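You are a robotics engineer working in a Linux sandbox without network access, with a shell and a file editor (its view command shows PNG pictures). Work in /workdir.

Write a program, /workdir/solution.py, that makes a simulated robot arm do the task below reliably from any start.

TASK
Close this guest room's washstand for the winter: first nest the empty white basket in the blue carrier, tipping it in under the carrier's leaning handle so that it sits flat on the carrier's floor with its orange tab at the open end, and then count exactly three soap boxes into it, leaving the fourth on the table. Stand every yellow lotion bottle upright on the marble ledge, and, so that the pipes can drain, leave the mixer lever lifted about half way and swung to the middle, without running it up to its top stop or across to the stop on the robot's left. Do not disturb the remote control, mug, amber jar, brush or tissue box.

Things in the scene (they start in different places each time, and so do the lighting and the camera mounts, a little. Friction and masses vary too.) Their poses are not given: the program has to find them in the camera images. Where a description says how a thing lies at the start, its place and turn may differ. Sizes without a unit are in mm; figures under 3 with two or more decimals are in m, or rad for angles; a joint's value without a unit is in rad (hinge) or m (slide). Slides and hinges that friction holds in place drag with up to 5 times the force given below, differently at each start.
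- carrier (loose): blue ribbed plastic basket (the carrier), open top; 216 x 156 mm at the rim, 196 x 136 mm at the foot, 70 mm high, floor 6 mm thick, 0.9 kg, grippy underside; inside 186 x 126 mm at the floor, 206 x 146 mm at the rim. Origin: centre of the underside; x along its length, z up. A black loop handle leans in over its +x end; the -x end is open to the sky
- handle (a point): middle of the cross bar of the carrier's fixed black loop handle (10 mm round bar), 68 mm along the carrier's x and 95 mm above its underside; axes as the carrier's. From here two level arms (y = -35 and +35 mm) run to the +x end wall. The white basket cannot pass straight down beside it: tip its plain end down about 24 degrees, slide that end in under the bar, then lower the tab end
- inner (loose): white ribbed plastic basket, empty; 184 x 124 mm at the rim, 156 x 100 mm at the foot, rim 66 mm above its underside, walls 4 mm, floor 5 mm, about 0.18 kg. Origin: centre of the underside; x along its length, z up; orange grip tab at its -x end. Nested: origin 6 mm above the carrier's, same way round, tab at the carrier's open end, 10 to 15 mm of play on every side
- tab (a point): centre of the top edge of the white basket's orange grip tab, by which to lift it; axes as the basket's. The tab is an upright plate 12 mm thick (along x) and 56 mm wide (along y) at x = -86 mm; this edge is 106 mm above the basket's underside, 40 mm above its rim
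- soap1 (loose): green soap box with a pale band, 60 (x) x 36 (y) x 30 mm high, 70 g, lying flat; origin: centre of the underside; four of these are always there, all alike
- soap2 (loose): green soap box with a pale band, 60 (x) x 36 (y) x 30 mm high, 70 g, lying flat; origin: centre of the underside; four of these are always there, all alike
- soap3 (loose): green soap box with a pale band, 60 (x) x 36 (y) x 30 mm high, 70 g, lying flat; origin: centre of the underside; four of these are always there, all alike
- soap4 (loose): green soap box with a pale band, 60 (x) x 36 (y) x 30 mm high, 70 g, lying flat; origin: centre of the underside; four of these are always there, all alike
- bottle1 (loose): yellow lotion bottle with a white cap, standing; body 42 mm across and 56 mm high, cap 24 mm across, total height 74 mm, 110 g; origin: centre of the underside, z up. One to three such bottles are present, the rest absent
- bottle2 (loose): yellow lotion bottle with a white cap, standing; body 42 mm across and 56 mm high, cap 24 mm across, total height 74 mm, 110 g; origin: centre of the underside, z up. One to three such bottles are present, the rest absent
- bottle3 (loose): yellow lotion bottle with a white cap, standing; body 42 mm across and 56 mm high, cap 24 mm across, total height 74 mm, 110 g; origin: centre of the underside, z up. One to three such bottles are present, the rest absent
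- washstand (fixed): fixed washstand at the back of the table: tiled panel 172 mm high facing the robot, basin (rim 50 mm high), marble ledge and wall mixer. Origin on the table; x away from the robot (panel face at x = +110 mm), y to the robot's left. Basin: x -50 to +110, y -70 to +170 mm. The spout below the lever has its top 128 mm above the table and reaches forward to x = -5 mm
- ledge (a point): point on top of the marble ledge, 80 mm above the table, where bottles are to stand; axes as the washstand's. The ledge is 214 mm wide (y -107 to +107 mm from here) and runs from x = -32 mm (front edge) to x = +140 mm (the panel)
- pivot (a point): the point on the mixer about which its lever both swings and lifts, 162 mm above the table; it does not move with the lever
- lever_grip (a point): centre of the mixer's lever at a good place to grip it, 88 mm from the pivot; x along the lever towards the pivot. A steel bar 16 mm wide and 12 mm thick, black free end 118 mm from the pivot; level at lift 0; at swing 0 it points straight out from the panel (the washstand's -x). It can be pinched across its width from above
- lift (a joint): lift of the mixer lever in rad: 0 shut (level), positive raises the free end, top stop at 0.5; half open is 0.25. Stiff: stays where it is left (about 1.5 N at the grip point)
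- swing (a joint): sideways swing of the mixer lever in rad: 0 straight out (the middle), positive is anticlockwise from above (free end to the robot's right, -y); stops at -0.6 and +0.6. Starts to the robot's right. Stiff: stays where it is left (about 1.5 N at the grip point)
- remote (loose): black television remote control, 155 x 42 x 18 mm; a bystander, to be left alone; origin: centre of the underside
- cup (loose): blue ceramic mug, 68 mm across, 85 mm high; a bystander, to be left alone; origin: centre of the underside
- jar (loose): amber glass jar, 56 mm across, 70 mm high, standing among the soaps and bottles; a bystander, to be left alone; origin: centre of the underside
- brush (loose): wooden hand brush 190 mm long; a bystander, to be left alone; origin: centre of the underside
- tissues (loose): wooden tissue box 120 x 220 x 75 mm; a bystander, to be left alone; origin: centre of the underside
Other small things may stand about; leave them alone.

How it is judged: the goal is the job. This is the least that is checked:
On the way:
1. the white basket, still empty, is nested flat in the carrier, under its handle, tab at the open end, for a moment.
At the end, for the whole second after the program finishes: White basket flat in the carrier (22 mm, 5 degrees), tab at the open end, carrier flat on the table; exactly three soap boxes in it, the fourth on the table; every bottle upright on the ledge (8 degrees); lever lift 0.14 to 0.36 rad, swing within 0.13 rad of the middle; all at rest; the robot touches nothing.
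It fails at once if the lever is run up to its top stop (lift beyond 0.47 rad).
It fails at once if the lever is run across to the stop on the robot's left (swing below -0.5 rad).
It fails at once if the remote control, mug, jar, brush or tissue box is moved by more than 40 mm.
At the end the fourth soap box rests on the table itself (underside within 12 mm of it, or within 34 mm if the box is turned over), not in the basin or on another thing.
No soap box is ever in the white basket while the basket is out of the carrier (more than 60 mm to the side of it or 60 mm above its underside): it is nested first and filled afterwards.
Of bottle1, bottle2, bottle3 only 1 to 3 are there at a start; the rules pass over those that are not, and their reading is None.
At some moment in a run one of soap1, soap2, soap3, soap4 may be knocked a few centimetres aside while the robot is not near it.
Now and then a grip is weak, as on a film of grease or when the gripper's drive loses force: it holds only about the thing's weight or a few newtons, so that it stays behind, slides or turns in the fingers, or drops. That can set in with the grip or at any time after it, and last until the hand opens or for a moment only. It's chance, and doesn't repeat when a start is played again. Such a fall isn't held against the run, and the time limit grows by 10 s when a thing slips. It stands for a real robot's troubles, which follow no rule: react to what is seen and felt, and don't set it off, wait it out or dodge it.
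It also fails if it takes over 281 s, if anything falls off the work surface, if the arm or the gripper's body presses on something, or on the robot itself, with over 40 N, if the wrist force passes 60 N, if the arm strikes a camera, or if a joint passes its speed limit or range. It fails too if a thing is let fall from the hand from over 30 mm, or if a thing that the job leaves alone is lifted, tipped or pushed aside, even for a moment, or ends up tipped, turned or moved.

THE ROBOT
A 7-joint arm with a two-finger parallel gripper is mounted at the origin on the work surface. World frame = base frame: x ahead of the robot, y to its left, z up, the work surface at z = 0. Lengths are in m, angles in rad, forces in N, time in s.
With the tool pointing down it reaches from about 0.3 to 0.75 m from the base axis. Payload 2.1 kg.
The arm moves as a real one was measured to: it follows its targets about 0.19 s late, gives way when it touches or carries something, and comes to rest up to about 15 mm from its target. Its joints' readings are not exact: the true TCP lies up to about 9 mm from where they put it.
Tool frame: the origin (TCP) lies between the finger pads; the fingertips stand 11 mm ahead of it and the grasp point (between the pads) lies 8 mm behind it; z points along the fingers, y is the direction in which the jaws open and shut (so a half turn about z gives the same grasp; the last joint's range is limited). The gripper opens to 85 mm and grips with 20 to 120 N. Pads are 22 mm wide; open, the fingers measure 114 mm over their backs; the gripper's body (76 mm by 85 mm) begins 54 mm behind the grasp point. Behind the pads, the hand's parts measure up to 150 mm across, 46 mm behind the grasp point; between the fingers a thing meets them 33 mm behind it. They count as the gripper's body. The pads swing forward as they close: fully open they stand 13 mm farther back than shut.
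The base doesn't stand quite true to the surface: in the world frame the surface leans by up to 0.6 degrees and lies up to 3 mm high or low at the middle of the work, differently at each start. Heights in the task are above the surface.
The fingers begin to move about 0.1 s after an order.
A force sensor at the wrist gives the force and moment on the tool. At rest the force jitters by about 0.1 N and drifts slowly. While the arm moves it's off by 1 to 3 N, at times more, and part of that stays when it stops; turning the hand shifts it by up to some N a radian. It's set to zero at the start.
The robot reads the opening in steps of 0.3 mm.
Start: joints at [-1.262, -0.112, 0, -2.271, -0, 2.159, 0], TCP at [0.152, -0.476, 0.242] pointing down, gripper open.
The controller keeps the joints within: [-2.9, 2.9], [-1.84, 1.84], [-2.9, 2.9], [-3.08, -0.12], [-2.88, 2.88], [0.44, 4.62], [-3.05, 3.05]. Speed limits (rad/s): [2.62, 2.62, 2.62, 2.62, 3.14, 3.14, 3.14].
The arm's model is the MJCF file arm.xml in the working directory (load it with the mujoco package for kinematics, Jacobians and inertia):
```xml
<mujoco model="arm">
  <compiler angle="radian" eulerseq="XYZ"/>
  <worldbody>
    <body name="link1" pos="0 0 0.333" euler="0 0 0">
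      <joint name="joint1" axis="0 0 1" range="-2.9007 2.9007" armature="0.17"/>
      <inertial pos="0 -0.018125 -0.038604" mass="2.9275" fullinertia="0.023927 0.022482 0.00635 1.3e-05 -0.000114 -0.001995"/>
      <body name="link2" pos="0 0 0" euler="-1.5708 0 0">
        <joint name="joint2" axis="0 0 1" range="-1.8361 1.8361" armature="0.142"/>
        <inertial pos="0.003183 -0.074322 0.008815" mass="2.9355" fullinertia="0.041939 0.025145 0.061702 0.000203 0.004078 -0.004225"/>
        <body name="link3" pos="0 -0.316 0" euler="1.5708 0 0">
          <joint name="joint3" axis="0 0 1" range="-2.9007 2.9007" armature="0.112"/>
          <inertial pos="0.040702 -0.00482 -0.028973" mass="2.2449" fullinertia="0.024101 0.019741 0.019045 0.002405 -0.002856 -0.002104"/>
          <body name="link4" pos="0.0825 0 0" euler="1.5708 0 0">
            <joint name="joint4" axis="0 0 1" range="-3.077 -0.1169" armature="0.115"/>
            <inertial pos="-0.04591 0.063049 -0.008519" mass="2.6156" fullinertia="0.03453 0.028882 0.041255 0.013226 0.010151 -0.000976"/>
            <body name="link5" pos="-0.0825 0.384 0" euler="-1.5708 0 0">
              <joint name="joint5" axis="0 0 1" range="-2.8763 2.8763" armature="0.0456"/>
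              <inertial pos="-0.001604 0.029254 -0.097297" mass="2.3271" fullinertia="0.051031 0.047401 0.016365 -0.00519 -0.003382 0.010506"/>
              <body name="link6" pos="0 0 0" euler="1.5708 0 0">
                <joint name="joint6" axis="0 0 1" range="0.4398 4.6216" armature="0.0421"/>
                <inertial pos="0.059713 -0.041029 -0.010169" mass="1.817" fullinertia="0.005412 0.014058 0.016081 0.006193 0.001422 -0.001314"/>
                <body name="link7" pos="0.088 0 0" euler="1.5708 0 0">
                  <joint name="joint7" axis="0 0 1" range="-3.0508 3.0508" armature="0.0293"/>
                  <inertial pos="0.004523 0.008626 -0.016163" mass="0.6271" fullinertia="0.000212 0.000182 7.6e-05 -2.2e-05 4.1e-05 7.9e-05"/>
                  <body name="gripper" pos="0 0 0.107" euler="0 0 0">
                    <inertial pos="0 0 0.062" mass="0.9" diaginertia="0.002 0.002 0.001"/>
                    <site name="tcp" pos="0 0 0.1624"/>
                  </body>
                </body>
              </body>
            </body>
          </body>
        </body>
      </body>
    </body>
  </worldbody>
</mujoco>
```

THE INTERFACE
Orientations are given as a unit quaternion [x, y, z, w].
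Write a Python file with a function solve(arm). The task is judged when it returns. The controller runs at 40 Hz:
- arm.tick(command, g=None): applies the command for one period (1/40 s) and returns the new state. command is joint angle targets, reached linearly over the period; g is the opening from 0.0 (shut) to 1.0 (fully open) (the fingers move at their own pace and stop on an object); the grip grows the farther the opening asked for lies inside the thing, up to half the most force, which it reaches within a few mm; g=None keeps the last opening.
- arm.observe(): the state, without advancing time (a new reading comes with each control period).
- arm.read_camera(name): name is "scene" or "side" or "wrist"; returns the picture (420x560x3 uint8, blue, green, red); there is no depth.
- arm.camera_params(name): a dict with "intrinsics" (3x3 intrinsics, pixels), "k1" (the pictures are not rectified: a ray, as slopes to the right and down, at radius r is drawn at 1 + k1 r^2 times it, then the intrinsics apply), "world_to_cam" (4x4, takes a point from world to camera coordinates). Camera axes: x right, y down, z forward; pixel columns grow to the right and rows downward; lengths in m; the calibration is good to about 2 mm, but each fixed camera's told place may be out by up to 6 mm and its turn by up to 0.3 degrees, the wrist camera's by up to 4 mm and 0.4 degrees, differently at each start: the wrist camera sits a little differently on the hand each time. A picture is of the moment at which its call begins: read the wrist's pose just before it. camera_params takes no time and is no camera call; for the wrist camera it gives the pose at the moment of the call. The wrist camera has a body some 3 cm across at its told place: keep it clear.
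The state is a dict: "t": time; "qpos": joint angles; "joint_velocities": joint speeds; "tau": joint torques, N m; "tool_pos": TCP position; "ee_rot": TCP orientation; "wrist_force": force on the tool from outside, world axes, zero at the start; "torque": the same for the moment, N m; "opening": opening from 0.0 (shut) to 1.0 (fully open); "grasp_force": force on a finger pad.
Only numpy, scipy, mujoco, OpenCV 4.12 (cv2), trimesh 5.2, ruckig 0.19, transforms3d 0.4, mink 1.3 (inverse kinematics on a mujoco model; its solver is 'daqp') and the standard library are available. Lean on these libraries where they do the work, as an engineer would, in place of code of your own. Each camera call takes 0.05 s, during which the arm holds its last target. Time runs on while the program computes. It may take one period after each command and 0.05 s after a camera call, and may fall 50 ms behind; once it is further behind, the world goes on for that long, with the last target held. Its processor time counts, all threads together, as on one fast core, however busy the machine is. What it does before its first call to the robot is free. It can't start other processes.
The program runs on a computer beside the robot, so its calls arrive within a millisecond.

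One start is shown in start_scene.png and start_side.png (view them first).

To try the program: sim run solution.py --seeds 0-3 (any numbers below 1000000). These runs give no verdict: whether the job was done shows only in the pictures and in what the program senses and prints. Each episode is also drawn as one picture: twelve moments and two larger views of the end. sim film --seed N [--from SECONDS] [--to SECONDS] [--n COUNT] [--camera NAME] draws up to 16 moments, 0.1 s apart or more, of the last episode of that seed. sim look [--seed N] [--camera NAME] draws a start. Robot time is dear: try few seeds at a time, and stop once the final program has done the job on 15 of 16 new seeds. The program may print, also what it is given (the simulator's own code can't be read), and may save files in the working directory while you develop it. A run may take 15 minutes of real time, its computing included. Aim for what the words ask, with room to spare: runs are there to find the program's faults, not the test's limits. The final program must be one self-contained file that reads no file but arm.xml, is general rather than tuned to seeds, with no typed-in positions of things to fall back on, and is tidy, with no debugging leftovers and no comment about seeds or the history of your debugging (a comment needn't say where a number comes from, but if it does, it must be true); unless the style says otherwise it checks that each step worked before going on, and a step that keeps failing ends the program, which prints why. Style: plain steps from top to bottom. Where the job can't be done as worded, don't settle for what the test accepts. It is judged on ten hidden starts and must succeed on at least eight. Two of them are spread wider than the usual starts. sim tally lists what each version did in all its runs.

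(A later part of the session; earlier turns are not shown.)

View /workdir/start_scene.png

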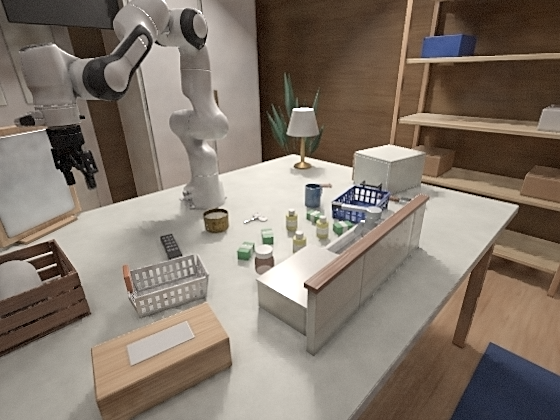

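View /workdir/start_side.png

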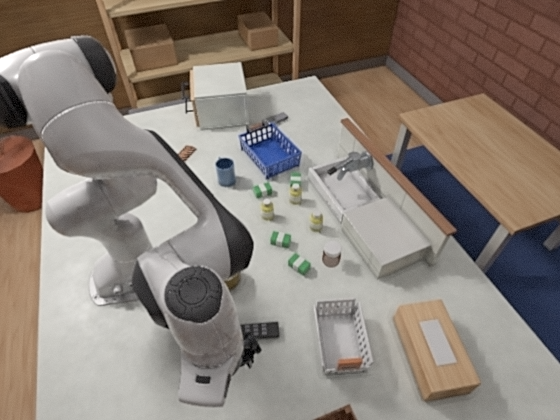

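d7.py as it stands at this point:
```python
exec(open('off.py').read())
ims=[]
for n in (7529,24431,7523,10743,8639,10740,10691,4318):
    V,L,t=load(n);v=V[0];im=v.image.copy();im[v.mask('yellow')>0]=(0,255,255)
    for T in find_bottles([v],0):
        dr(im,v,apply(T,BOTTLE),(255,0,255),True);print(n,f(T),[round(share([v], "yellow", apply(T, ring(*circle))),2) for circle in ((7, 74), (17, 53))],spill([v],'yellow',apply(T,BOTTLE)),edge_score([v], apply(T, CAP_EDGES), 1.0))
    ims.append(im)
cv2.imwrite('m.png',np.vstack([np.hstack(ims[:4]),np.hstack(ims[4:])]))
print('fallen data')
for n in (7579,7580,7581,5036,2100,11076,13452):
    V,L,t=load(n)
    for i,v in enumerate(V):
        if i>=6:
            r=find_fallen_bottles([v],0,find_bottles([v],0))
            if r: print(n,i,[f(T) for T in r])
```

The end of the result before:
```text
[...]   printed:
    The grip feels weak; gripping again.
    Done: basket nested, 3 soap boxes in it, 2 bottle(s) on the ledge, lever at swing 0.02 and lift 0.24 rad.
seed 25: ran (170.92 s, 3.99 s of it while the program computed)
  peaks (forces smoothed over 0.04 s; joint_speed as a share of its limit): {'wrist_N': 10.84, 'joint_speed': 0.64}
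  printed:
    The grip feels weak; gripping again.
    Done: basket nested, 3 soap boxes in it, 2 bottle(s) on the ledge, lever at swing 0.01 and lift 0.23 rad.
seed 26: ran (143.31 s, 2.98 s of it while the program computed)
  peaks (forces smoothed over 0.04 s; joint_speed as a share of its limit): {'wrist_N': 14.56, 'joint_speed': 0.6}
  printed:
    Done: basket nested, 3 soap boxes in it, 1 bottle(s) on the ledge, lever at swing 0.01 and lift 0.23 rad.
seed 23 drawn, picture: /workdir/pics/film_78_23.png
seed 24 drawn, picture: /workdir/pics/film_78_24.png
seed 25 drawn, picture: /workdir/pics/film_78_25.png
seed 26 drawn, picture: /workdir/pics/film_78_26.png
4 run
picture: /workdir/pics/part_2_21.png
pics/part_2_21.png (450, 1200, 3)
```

```bash
cd /workdir && cat > ends.py <<'E'
import sys,subprocess,cv2,numpy as np,glob,os
R=[]
for s in sys.argv[1:]:
    p=subprocess.run(f'sim film --seed {s} --n 2 --camera side',shell=True,capture_output=True,text=True).stdout.split()[-1]
    im=cv2.imread(p);a,b=im[:,:600],im[:,600:]
    w=cv2.imread(max(glob.glob(f'pics/film_*_{s}.png'),key=os.path.getmtime))[675:1125,:600]
    d=cv2.convertScaleAbs(cv2.absdiff(cv2.GaussianBlur(a,(0,0),.8),cv2.GaussianBlur(b,(0,0),.8)),alpha=3)
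    z=lambda x:cv2.resize(x[90:430,100:500],(530,450),interpolation=cv2.INTER_CUBIC)
    R.append(cv2.putText(np.hstack([z(a),z(b),z(d),w]),s,(5,25),0,.9,(0,0,255),2))
cv2.imwrite('m.png',np.vstack(R))
E
python ends.py 19 20 21 22; cp m.png m0.png; python ends.py 23 24 25 26
```

View /workdir/m0.png

View /workdir/m.png

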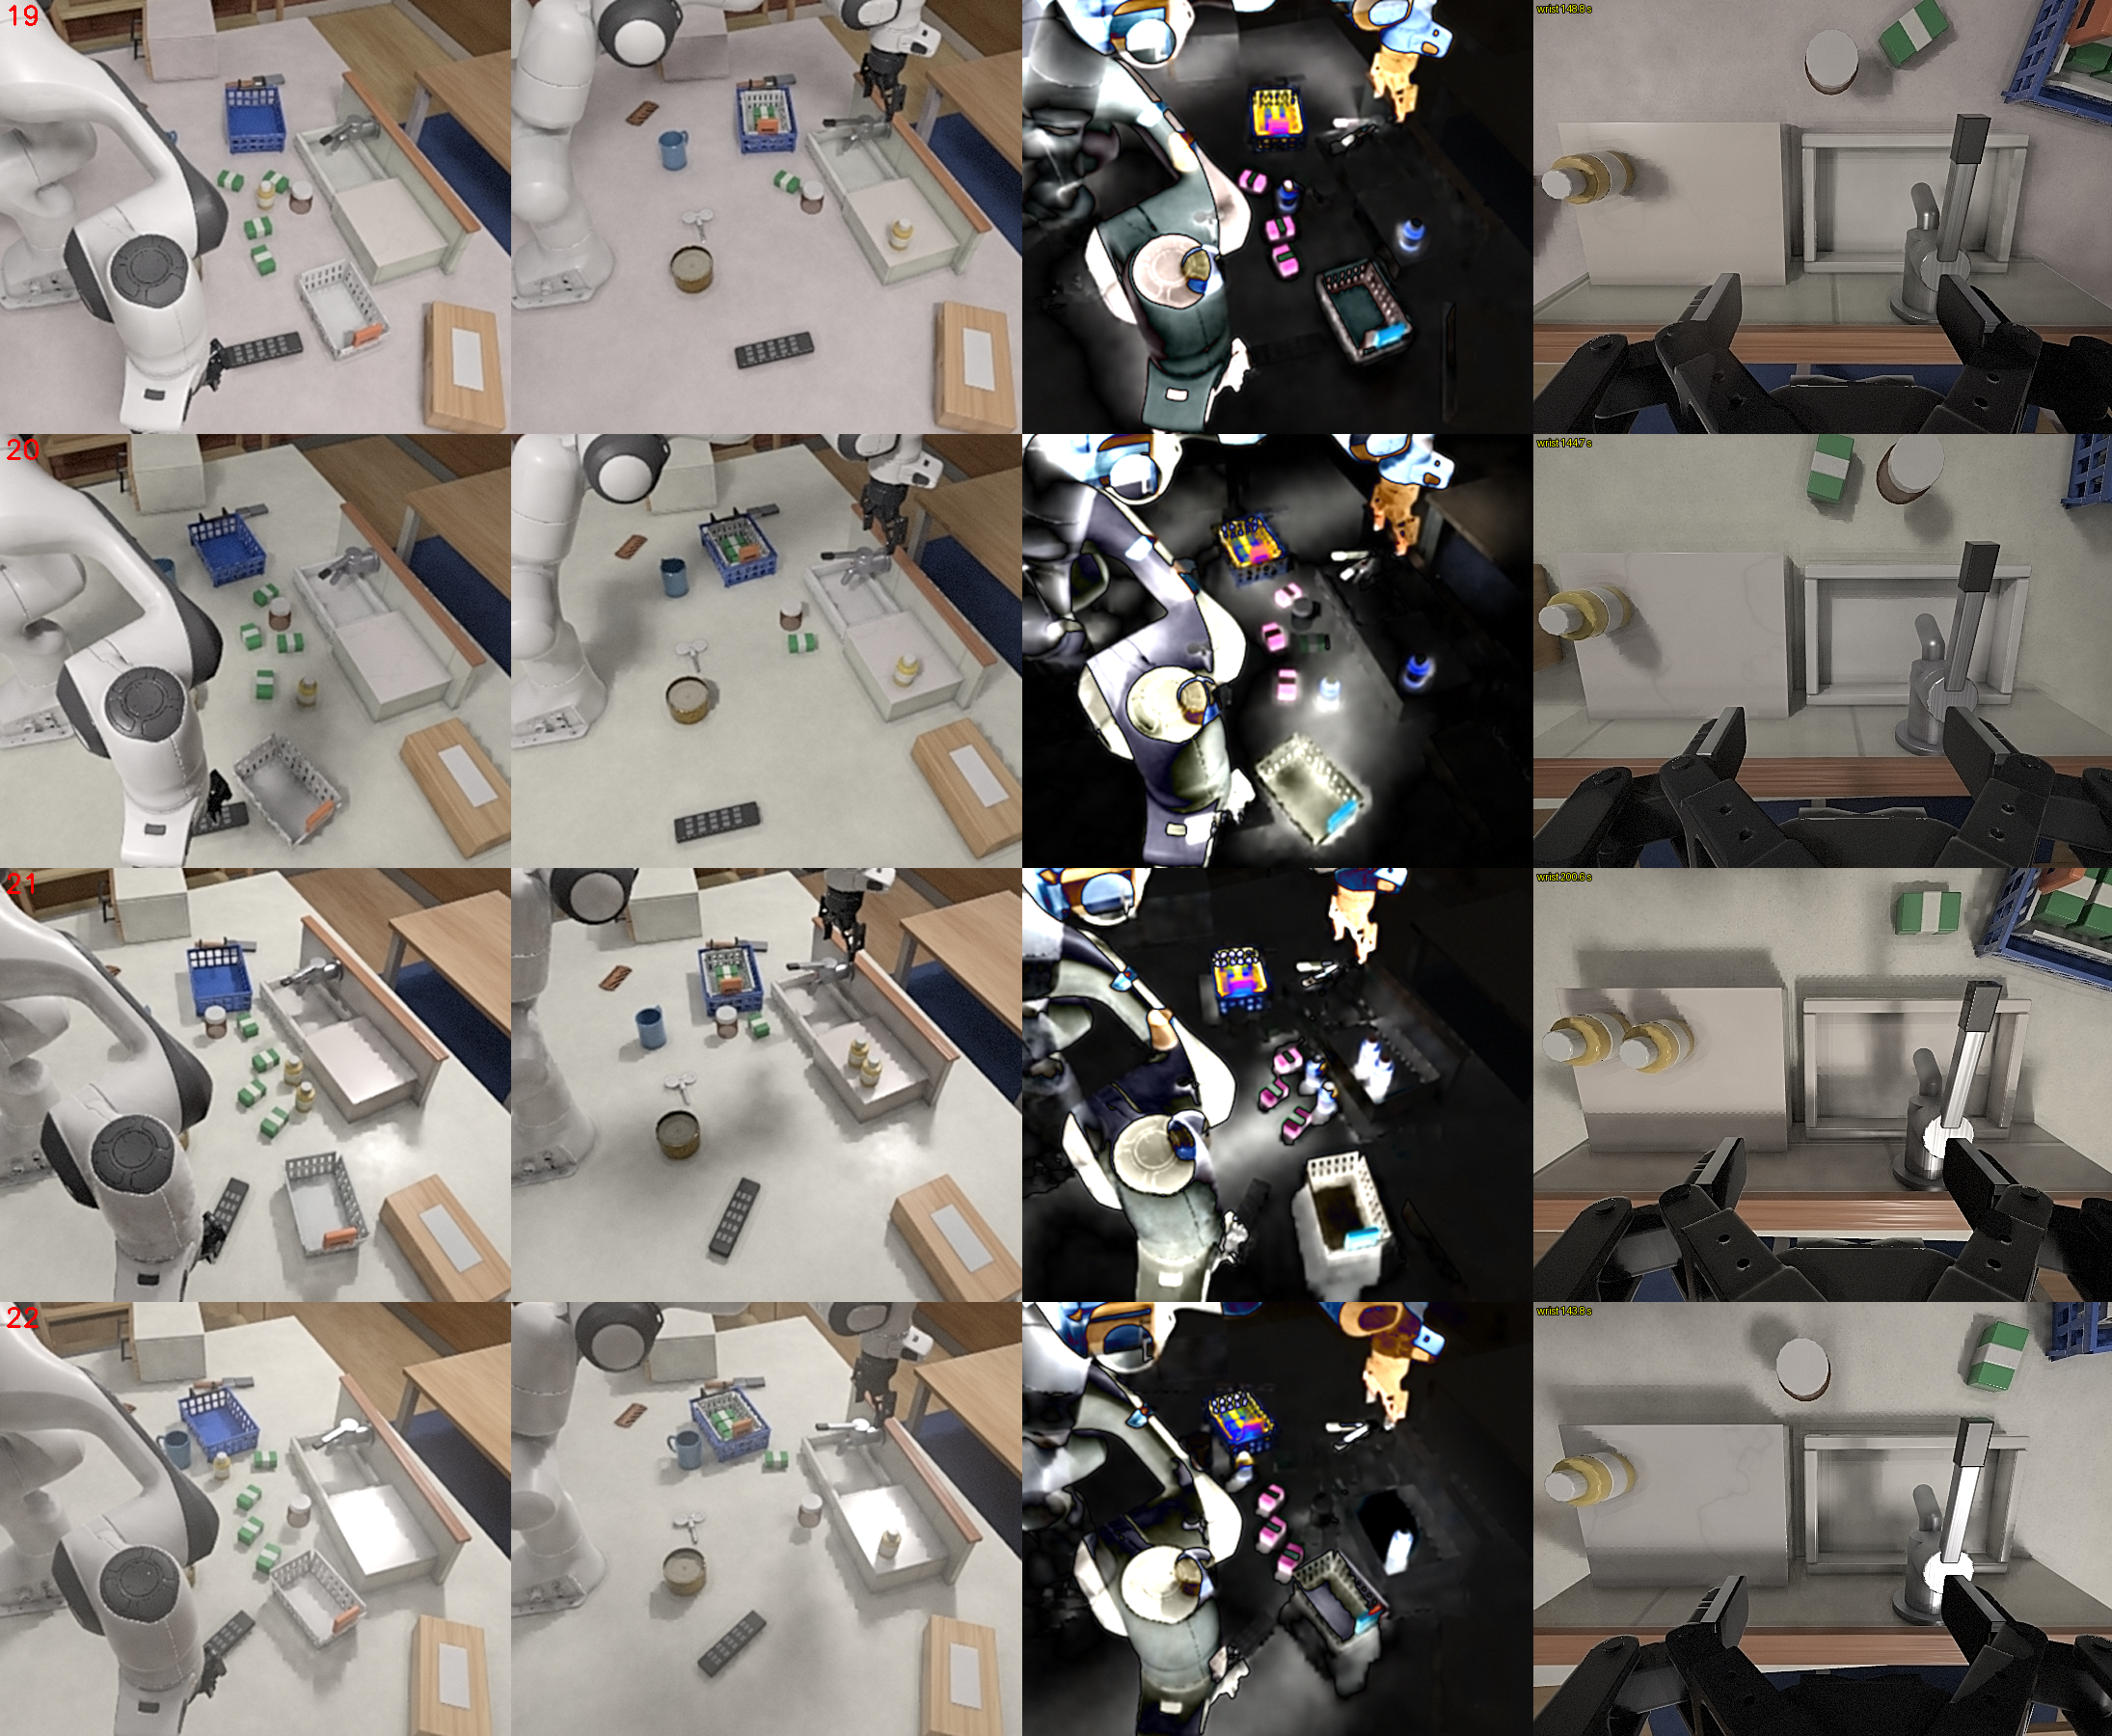

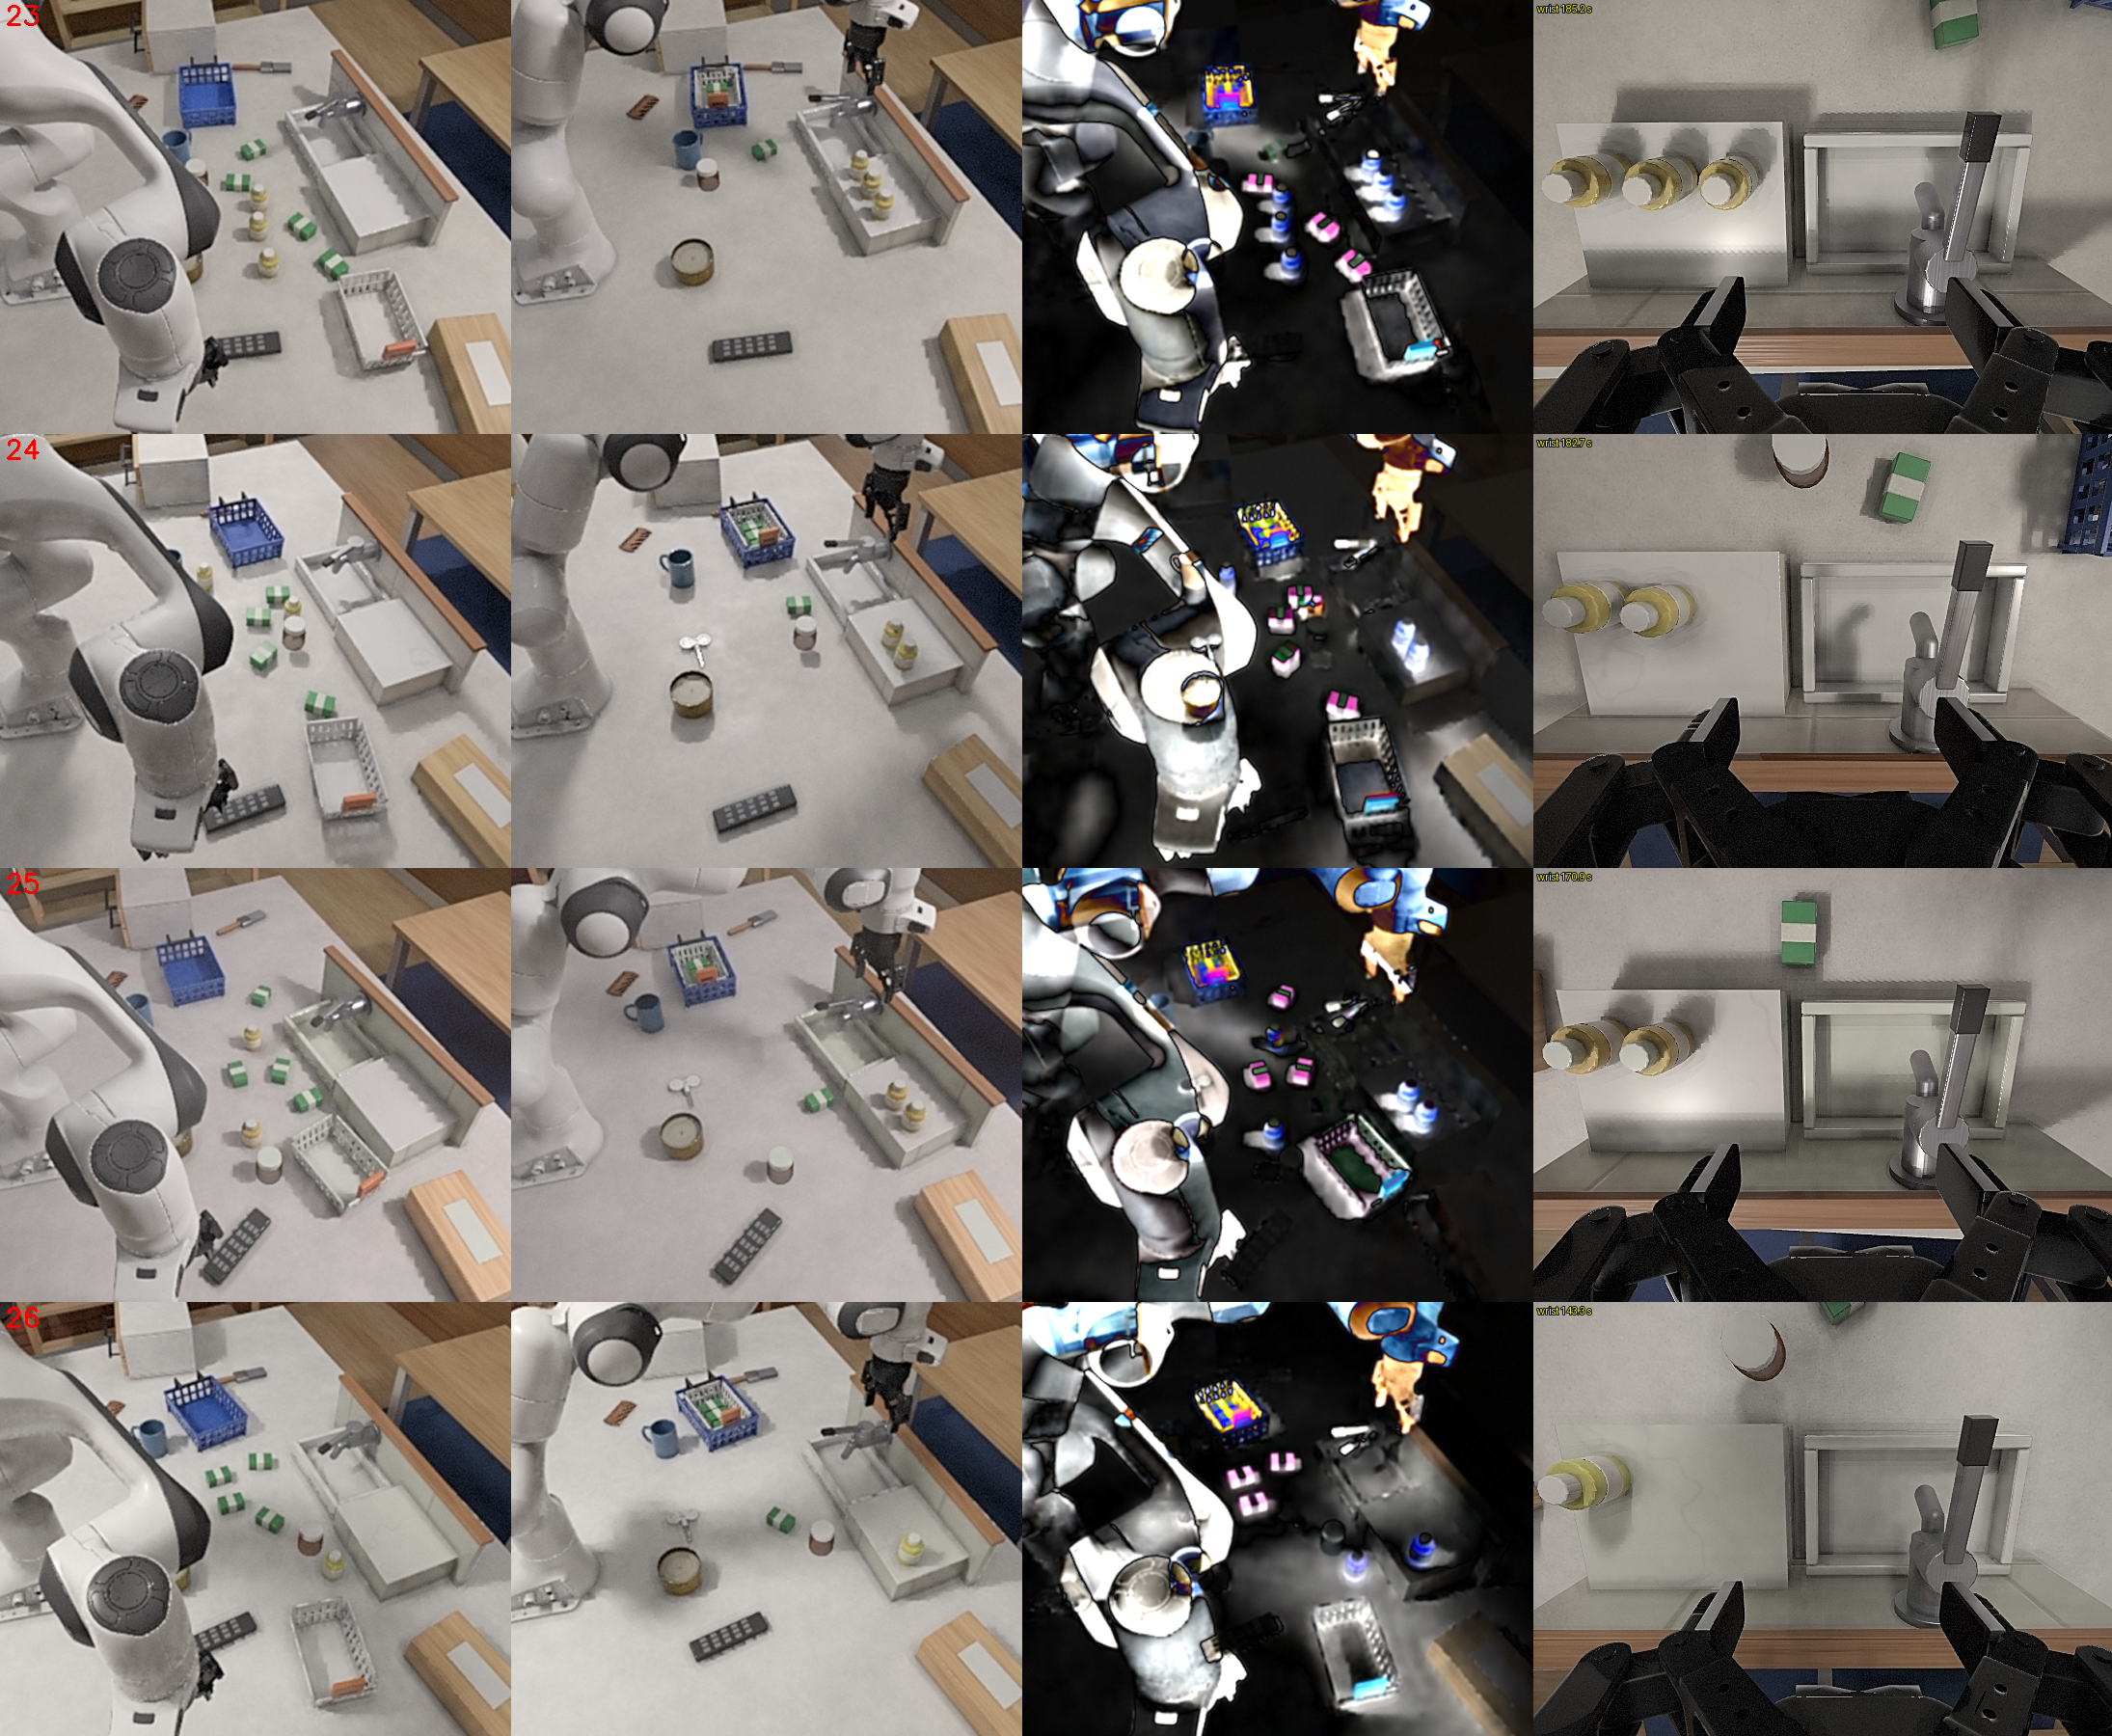

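```bash
cd /workdir && sim run solution.py --seeds 27-30 && python ends.py 27 28 29 30
```

View /workdir/m.png

```text
seed 27: ran (164.27 s, 4.24 s of it while the program computed)
  peaks (forces smoothed over 0.04 s; joint_speed as a share of its limit): {'wrist_N': 11.79, 'joint_speed': 0.57}
  printed:
    Done: basket nested, 3 soap boxes in it, 2 bottle(s) on the ledge, lever at swing 0.01 and lift 0.25 rad.
seed 28: ran (166.19 s, 4.32 s of it while the program computed)
  peaks (forces smoothed over 0.04 s; joint_speed as a share of its limit): {'wrist_N': 12.76, 'joint_speed': 0.59}
  printed:
    Done: basket nested, 3 soap boxes in it, 2 bottle(s) on the ledge, lever at swing -0.01 and lift 0.25 rad.
seed 29: ran (149.33 s, 3.46 s of it while the program computed)
  peaks (forces smoothed over 0.04 s; joint_speed as a share of its limit): {'wrist_N': 12.77, 'joint_speed': 0.55}
  printed:
    Done: basket nested, 3 soap boxes in it, 1 bottle(s) on the ledge, lever at swing 0.02 and lift 0.26 rad.
seed 30: ran (145.67 s, 3.8 s of it while the program computed)
  peaks (forces smoothed over 0.04 s; joint_speed as a share of its limit): {'wrist_N': 13.72, 'joint_speed': 0.44}
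  printed:
    Done: basket nested, 3 soap boxes in it, 1 bottle(s) on the ledge, lever at swing 0.01 and lift 0.26 rad.
seed 27 drawn, picture: /workdir/pics/film_82_27.png
seed 28 drawn, picture: /workdir/pics/film_82_28.png
seed 29 drawn, picture: /workdir/pics/film_82_29.png
seed 30 drawn, picture: /workdir/pics/film_82_30.png
4 run
```

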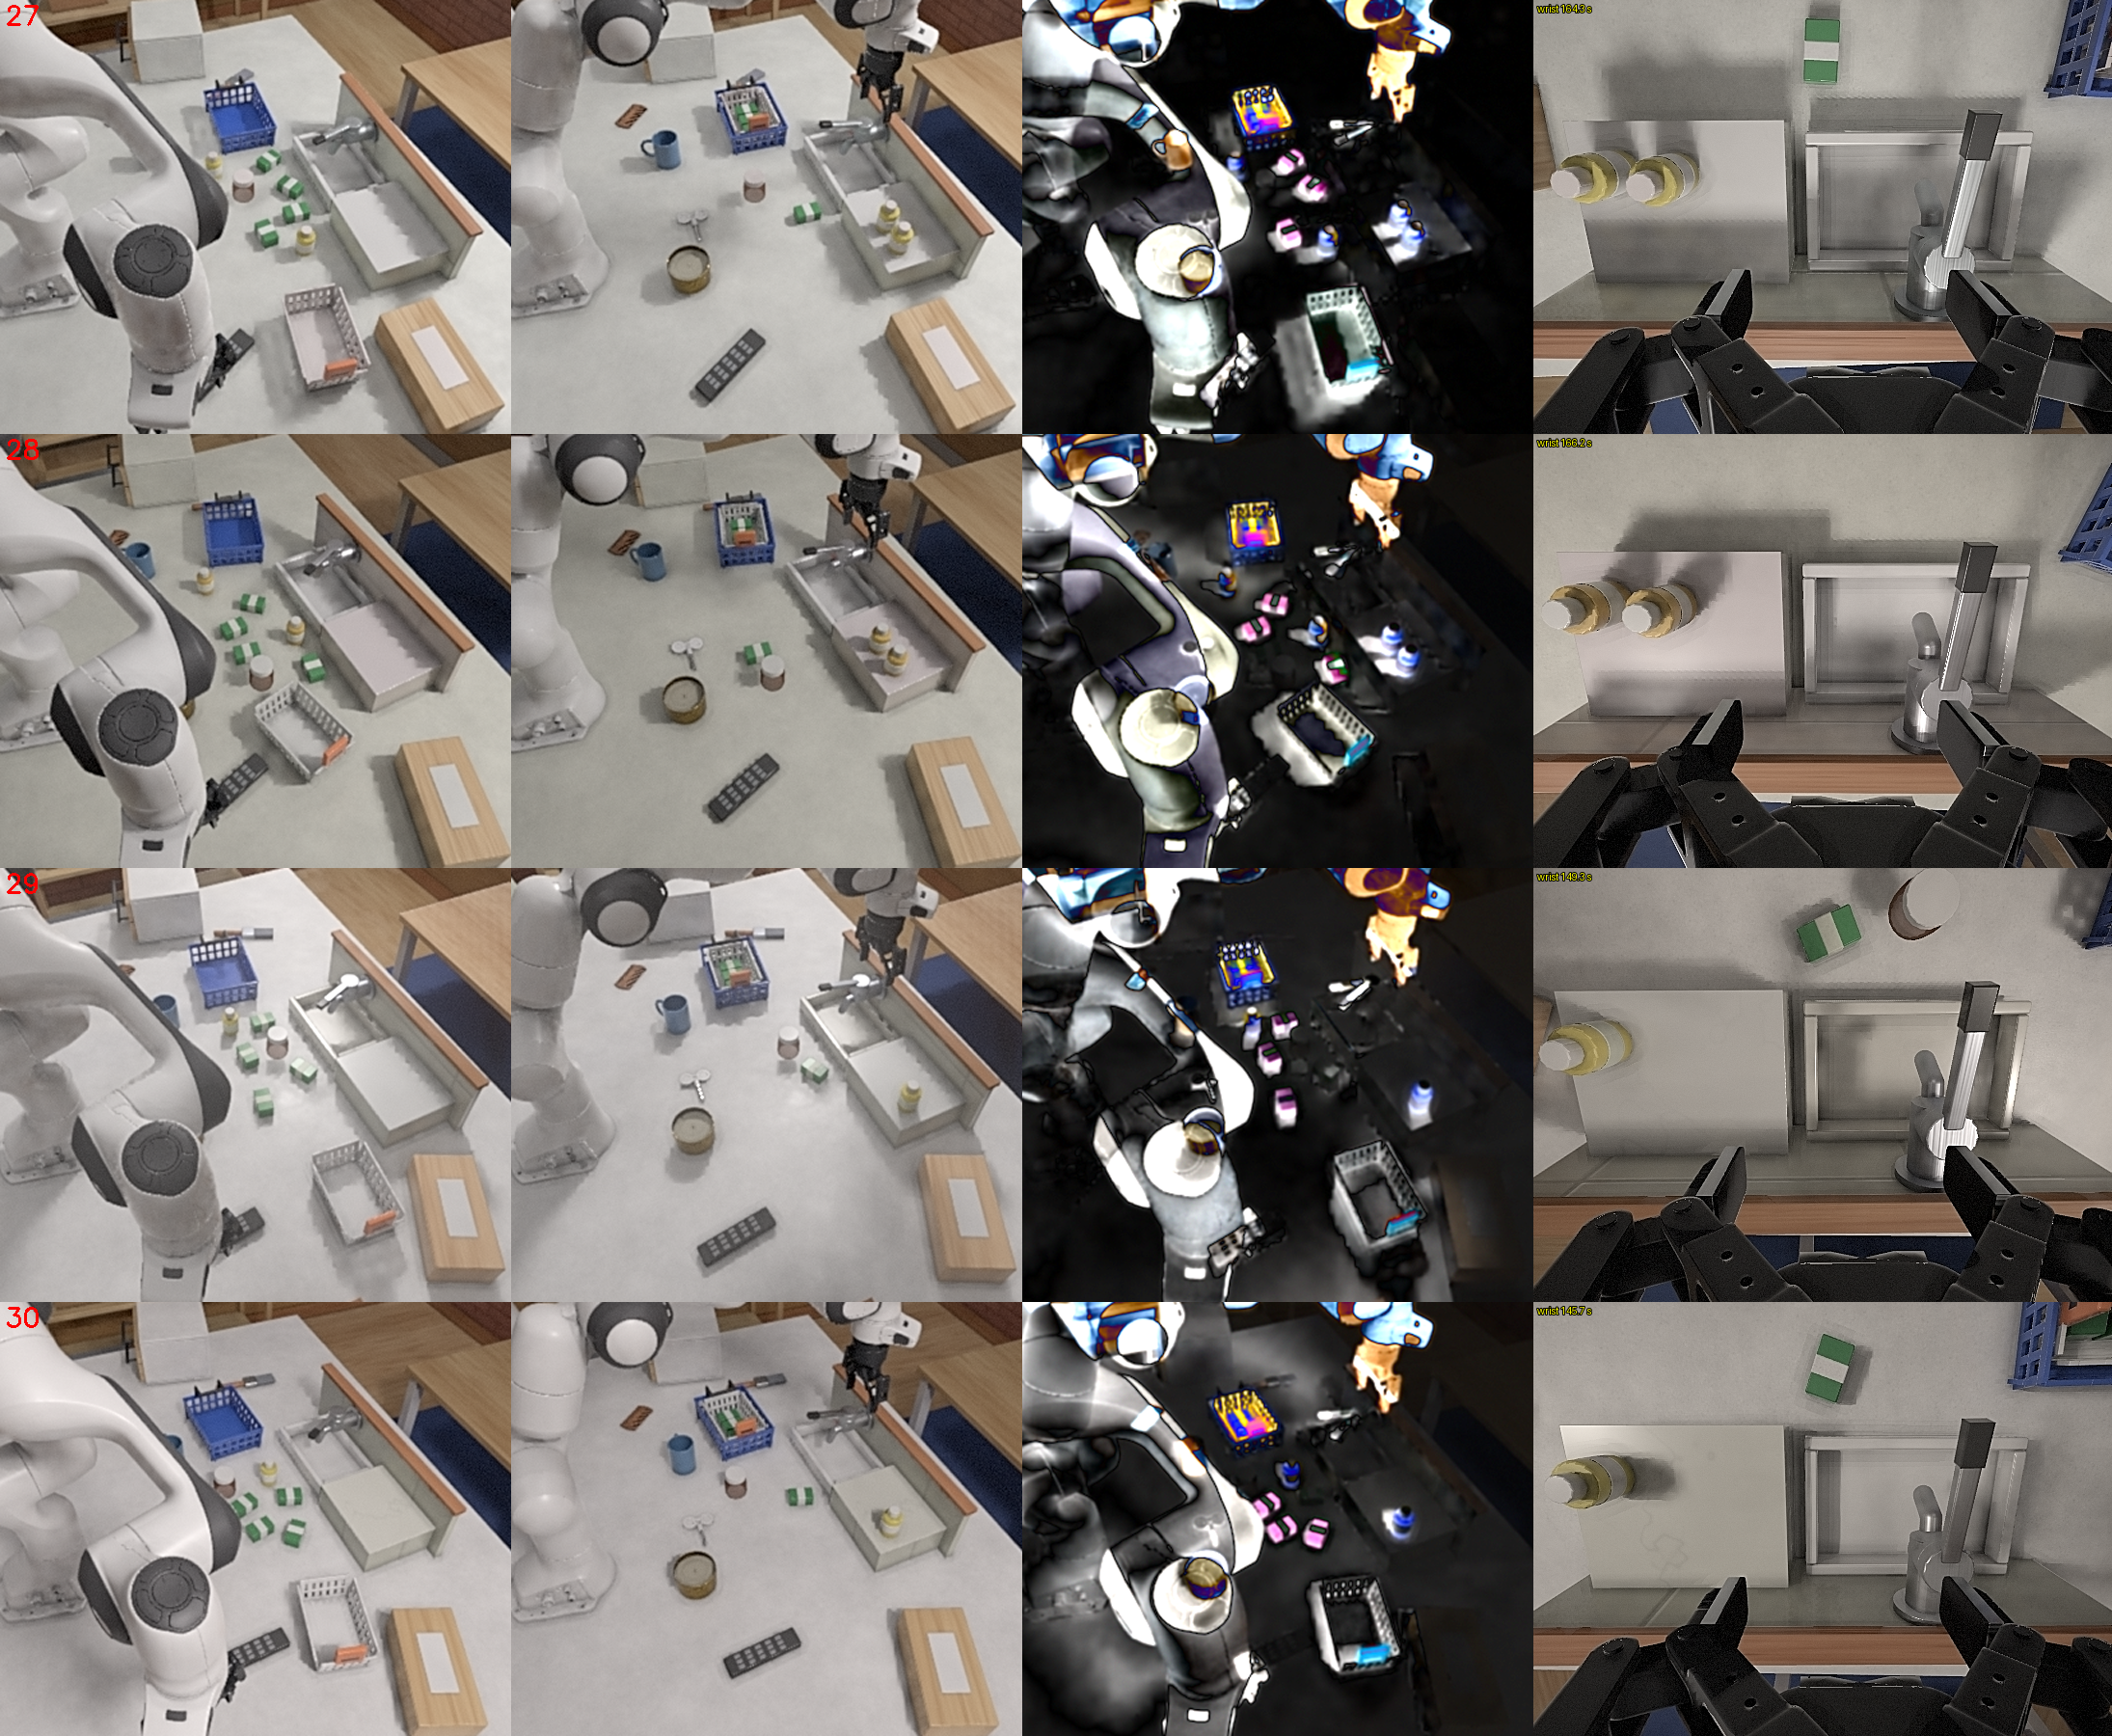

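```bash
cd /workdir && sim run solution.py --seeds 31-34 && python ends.py 31 32 33 34
```

View /workdir/m.png

```text
seed 31: ran (166.27 s, 3.47 s of it while the program computed)
  peaks (forces smoothed over 0.04 s; joint_speed as a share of its limit): {'wrist_N': 13.13, 'joint_speed': 0.62}
  printed:
    The grip feels weak; gripping again.
    Done: basket nested, 3 soap boxes in it, 2 bottle(s) on the ledge, lever at swing -0.02 and lift 0.24 rad.
seed 32: ran (170.91 s, 4.41 s of it while the program computed)
  peaks (forces smoothed over 0.04 s; joint_speed as a share of its limit): {'wrist_N': 14.37, 'joint_speed': 0.61}
  printed:
    The grip feels weak; gripping again.
    Done: basket nested, 3 soap boxes in it, 2 bottle(s) on the ledge, lever at swing 0.02 and lift 0.20 rad.
seed 33: ran (181.24 s, 5.04 s of it while the program computed)
  peaks (forces smoothed over 0.04 s; joint_speed as a share of its limit): {'wrist_N': 14.57, 'joint_speed': 0.59}
  printed:
    The grip feels weak; gripping again.
    Done: basket nested, 3 soap boxes in it, 3 bottle(s) on the ledge, lever at swing -0.00 and lift 0.26 rad.
seed 34: ran (164.51 s, 3.83 s of it while the program computed)
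  peaks (forces smoothed over 0.04 s; joint_speed as a share of its limit): {'wrist_N': 11.36, 'joint_speed': 0.61}
  printed:
    Done: basket nested, 3 soap boxes in it, 2 bottle(s) on the ledge, lever at swing 0.01 and lift 0.21 rad.
seed 31 drawn, picture: /workdir/pics/film_86_31.png
seed 32 drawn, picture: /workdir/pics/film_86_32.png
seed 33 drawn, picture: /workdir/pics/film_86_33.png
seed 34 drawn, picture: /workdir/pics/film_86_34.png
4 run
```

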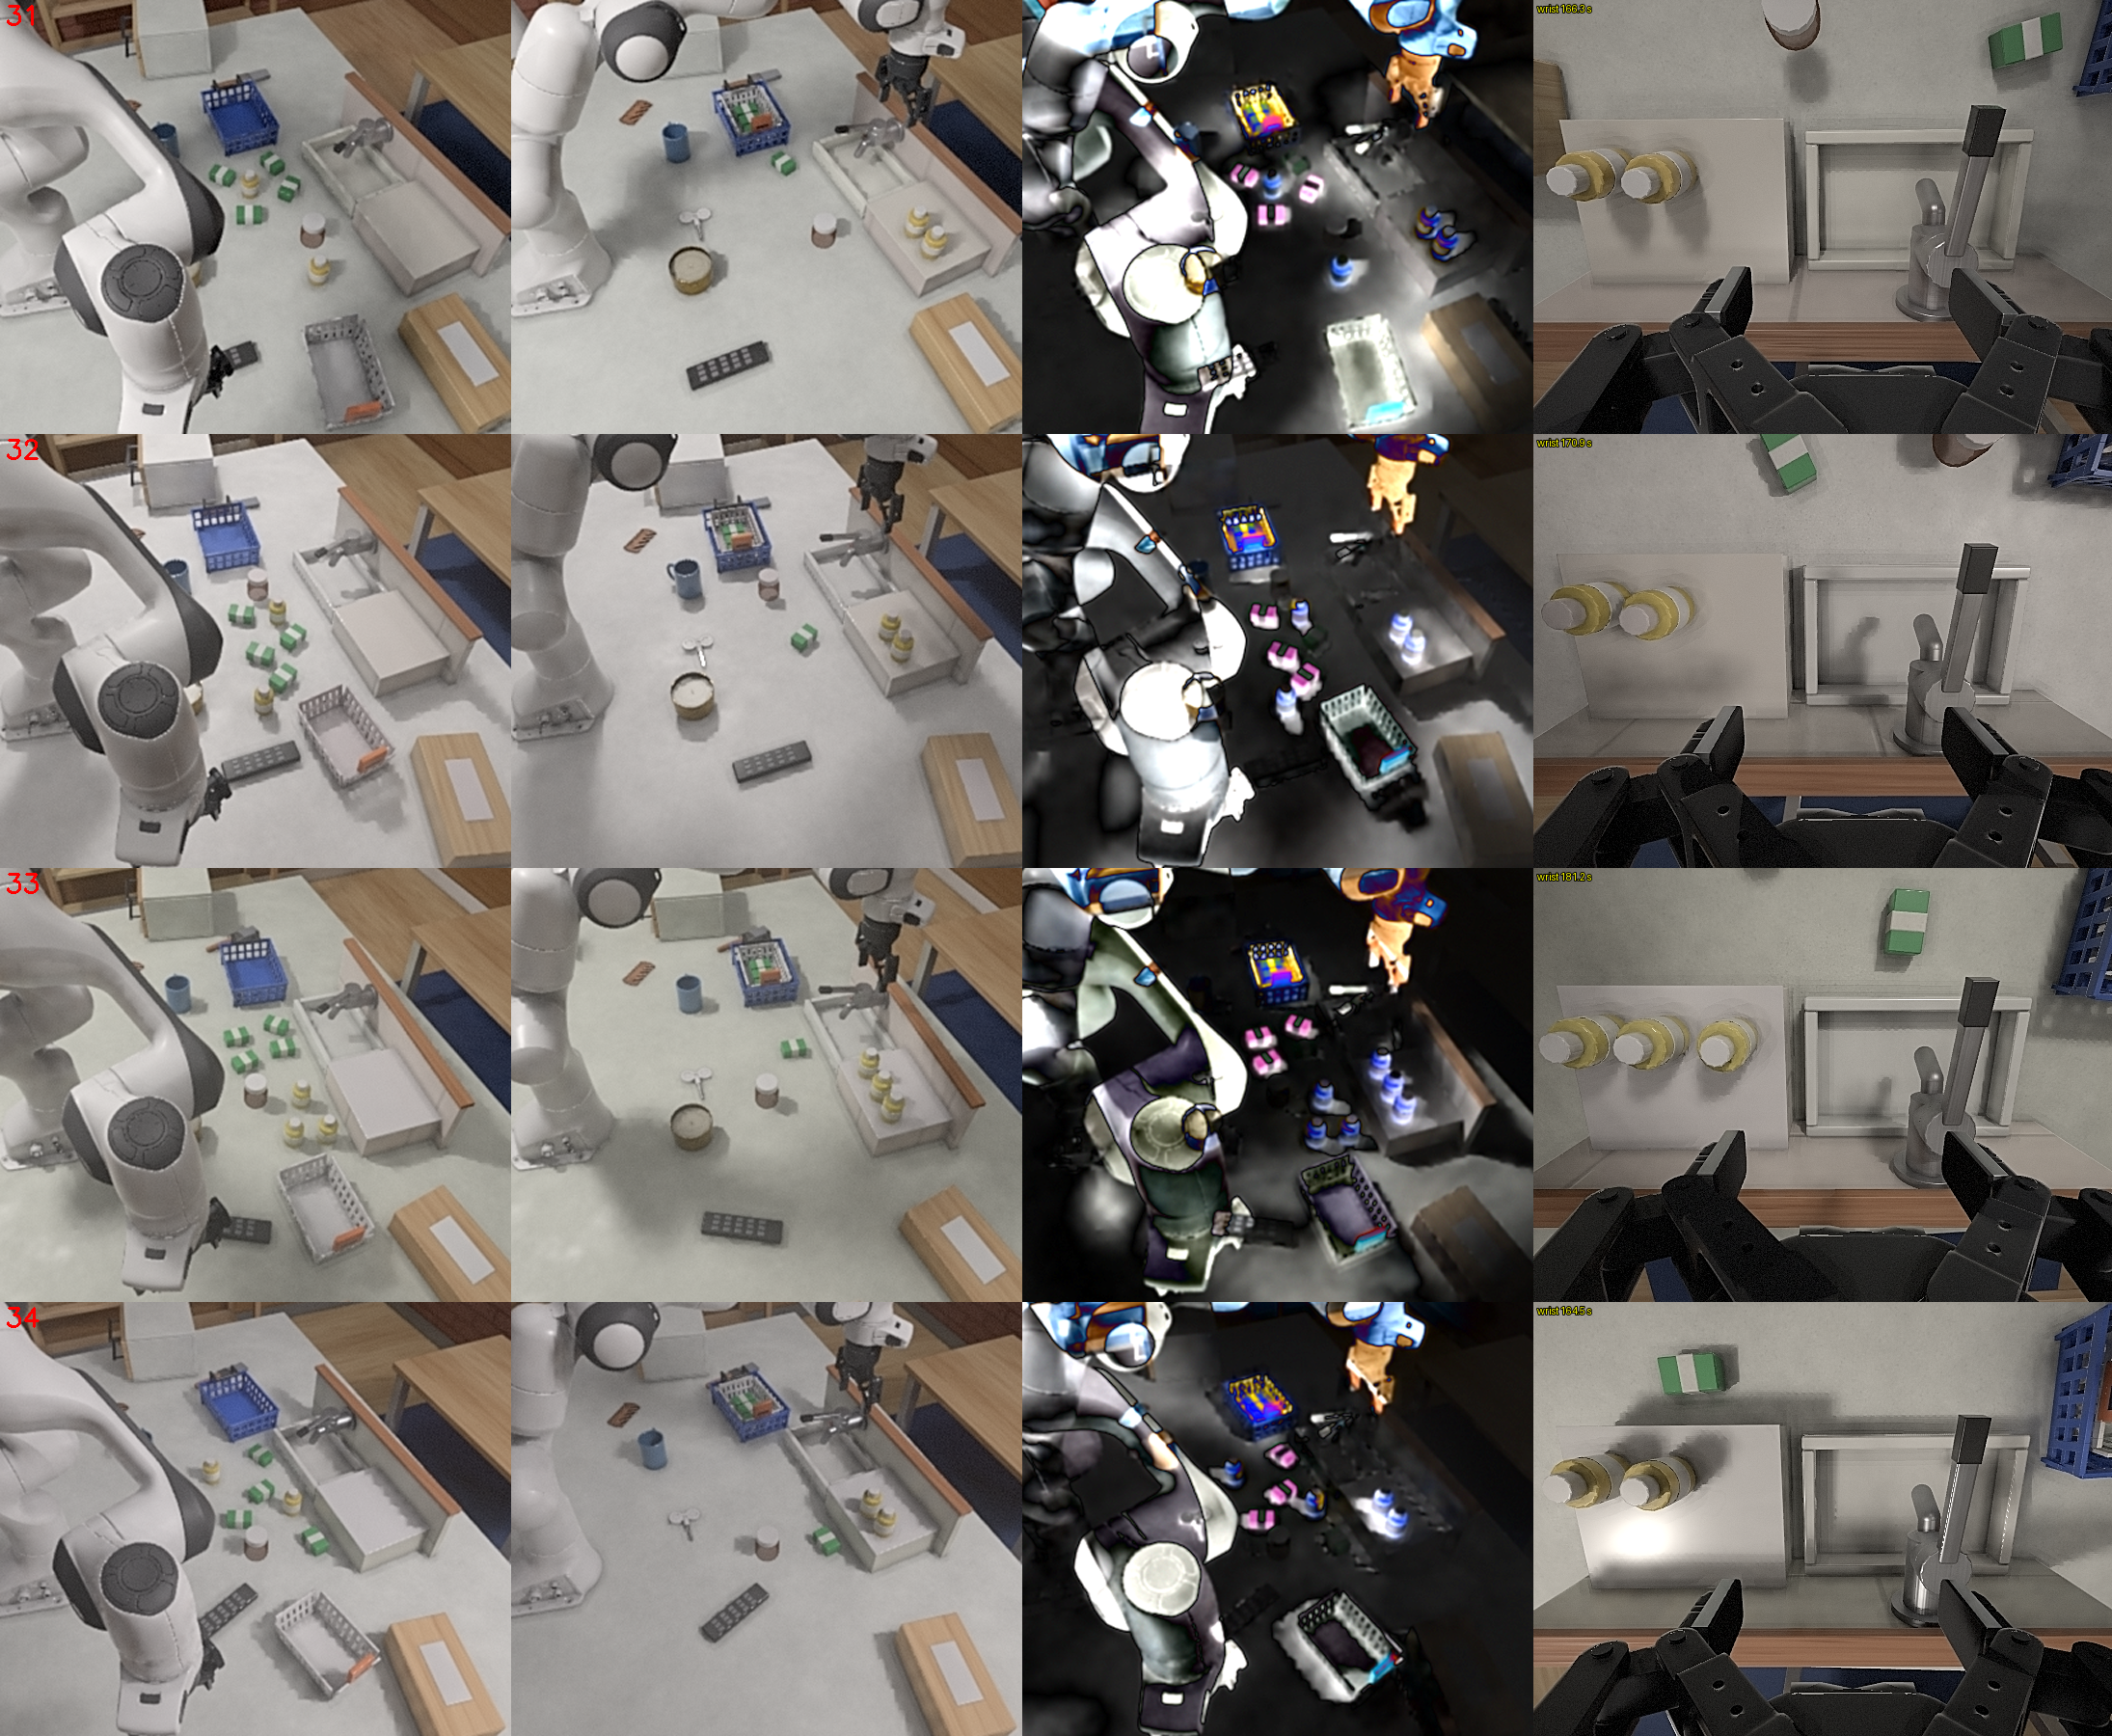

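```bash
cd /workdir && sim tally | tail -25; cat motion.py vision.py job.py | cmp - solution.py && wc -l solution.py; grep -nE "seed|debug|open\(|pickle|TODO|^import|^from|print\(" solution.py; python d7.py 2>/dev/null | sed -n '/fallen data/,$p'
```

```text
versions 1-8: 23 runs
version 9, t1.py: 2 runs, on seeds 2,5; peak wrist force 7 N, highest fall 0 mm, largest shift of a thing to be left alone 0 mm
version 10, t2.py: 3 runs, on seeds 1-2,5; peak wrist force 4 N, highest fall 0 mm, largest shift of a thing to be left alone 0 mm
version 11, t1.py: 3 runs, on seeds 2,5,7; peak wrist force 7 N, highest fall 1 mm, largest shift of a thing to be left alone 0 mm
version 12, t2.py: 3 runs, on seeds 1-2,5; peak wrist force 17 N, highest fall 7 mm, largest shift of a thing to be left alone 0 mm
version 13, t1.py: 2 runs, on seeds 2,7; peak wrist force 10 N, highest fall 1 mm, largest shift of a thing to be left alone 0 mm
version 14, t2.py: 3 runs, on seeds 1-2; peak wrist force 6 N, highest fall 0 mm, largest shift of a thing to be left alone 0 mm
version 15, solution.py: 8 runs, on seeds 11-18; peak wrist force 15 N, highest fall 4 mm, largest shift of a thing to be left alone 0 mm
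version 16, t3.py: 1 runs, on seeds 16; peak wrist force 2 N, highest fall 0 mm, largest shift of a thing to be left alone 0 mm
version 17, dev.py: 1 runs, on seeds 18; peak wrist force 13 N, highest fall 4 mm, largest shift of a thing to be left alone 0 mm
version 18, t3.py: 16 runs, on seeds 100-115; peak wrist force 2 N, highest fall 0 mm, largest shift of a thing to be left alone 0 mm
version 19, dev.py: 4 runs, on seeds 16,106,112,114; peak wrist force 13 N, highest fall 3 mm, largest shift of a thing to be left alone 0 mm
version 20, solution.py as it stands: 17 runs, on seeds 19-34,112; peak wrist force 15 N, highest fall 4 mm, largest shift of a thing to be left alone 0 mm
1474 solution.py
11:from collections import deque
13:import cv2
14:import mujoco
15:import numpy as np
16:from scipy.optimize import least_squares, minimize
17:from scipy.spatial import cKDTree
1004:        print("The grip feels weak; gripping again.")
1075:        print("The grip has slipped.")
1199:        print("The basket has shifted in the fingers; setting it down for a new grip.")
1252:        print("The basket is not nested yet; trying again.")
1329:            print("A bottle did not reach the ledge; looking again.")
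1406:            print("A soap box did not reach the basket; looking again.")
1414:                print("The fourth soap box is not seen lying flat on the table.")
1471:        print(f"Stopped: {failure}.")
1473:    print(f"Done: basket nested, 3 soap boxes in it, {len(scene.shelved)} bottle(s) on the ledge, "
fallen data
5036 7 [array([512.7,  64.3,   0. ,  85. ])]
5036 8 [array([460.8, -64.2,   0. , -67.5]), array([516.6,  65.7,   0. ,  80.1])]
5036 9 [array([459.4, -64. ,  -0. , -66.3]), array([514. ,  66.2,   0. ,  80.6])]
5036 10 [array([460.2, -62.1,   0. , -64.5]), array([514.5,  65.9,   0. ,  79. ])]
5036 11 [array([ 512.7,   59.5,    0. , -101.3]), array([459.7, -64.5,  -0. , -68.3])]
5036 12 [array([460.5, -64.1,   0. , -68. ]), array([516.5,  65.8,   0. ,  80.4])]
5036 13 [array([459.3, -64.3,   0. , -66.4]), array([514.6,  66.3,   0. ,  80. ])]
5036 14 [array([460.1, -62.4,   0. , -65.1]), array([514.6,  65.9,   0. ,  79. ])]
5036 16 [array([459.8, -64.4,  -0. , -65.8])]
5036 17 [array([ 646.4, -280.4,   -0. ,   26.8])]
5036 18 [array([515.1,  65.6,   0. ,  79.6])]
5036 19 [array([ 655.8, -196.9,   -0. ,  -86.3]), array([ 642.5, -279.8,   -0. ,   56.6])]
11076 8 [array([455.3, 174.7,   0. , -96.9])]
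11076 9 [array([ 495.4, -212.7,   -0. , -177. ]), array([455.5, 174.6,   0. , -99.6])]
11076 10 [array([ 497.3, -215. ,    0. , -176.9])]
11076 11 [array([ 497.1, -216. ,    0. , -175.6])]
11076 12 [array([ 648.7, -253. ,   -0. ,  -95.4])]
11076 13 [array([455.5, 174.5,   0. , -96. ])]
11076 14 [array([ 658.4, -165.4,   -0. ,   93.5]), array([ 656.1, -254.1,   -0. , -178.3])]
11076 15 [array([ 709.7, -161.8,   -0. ,  -87.1])]
```

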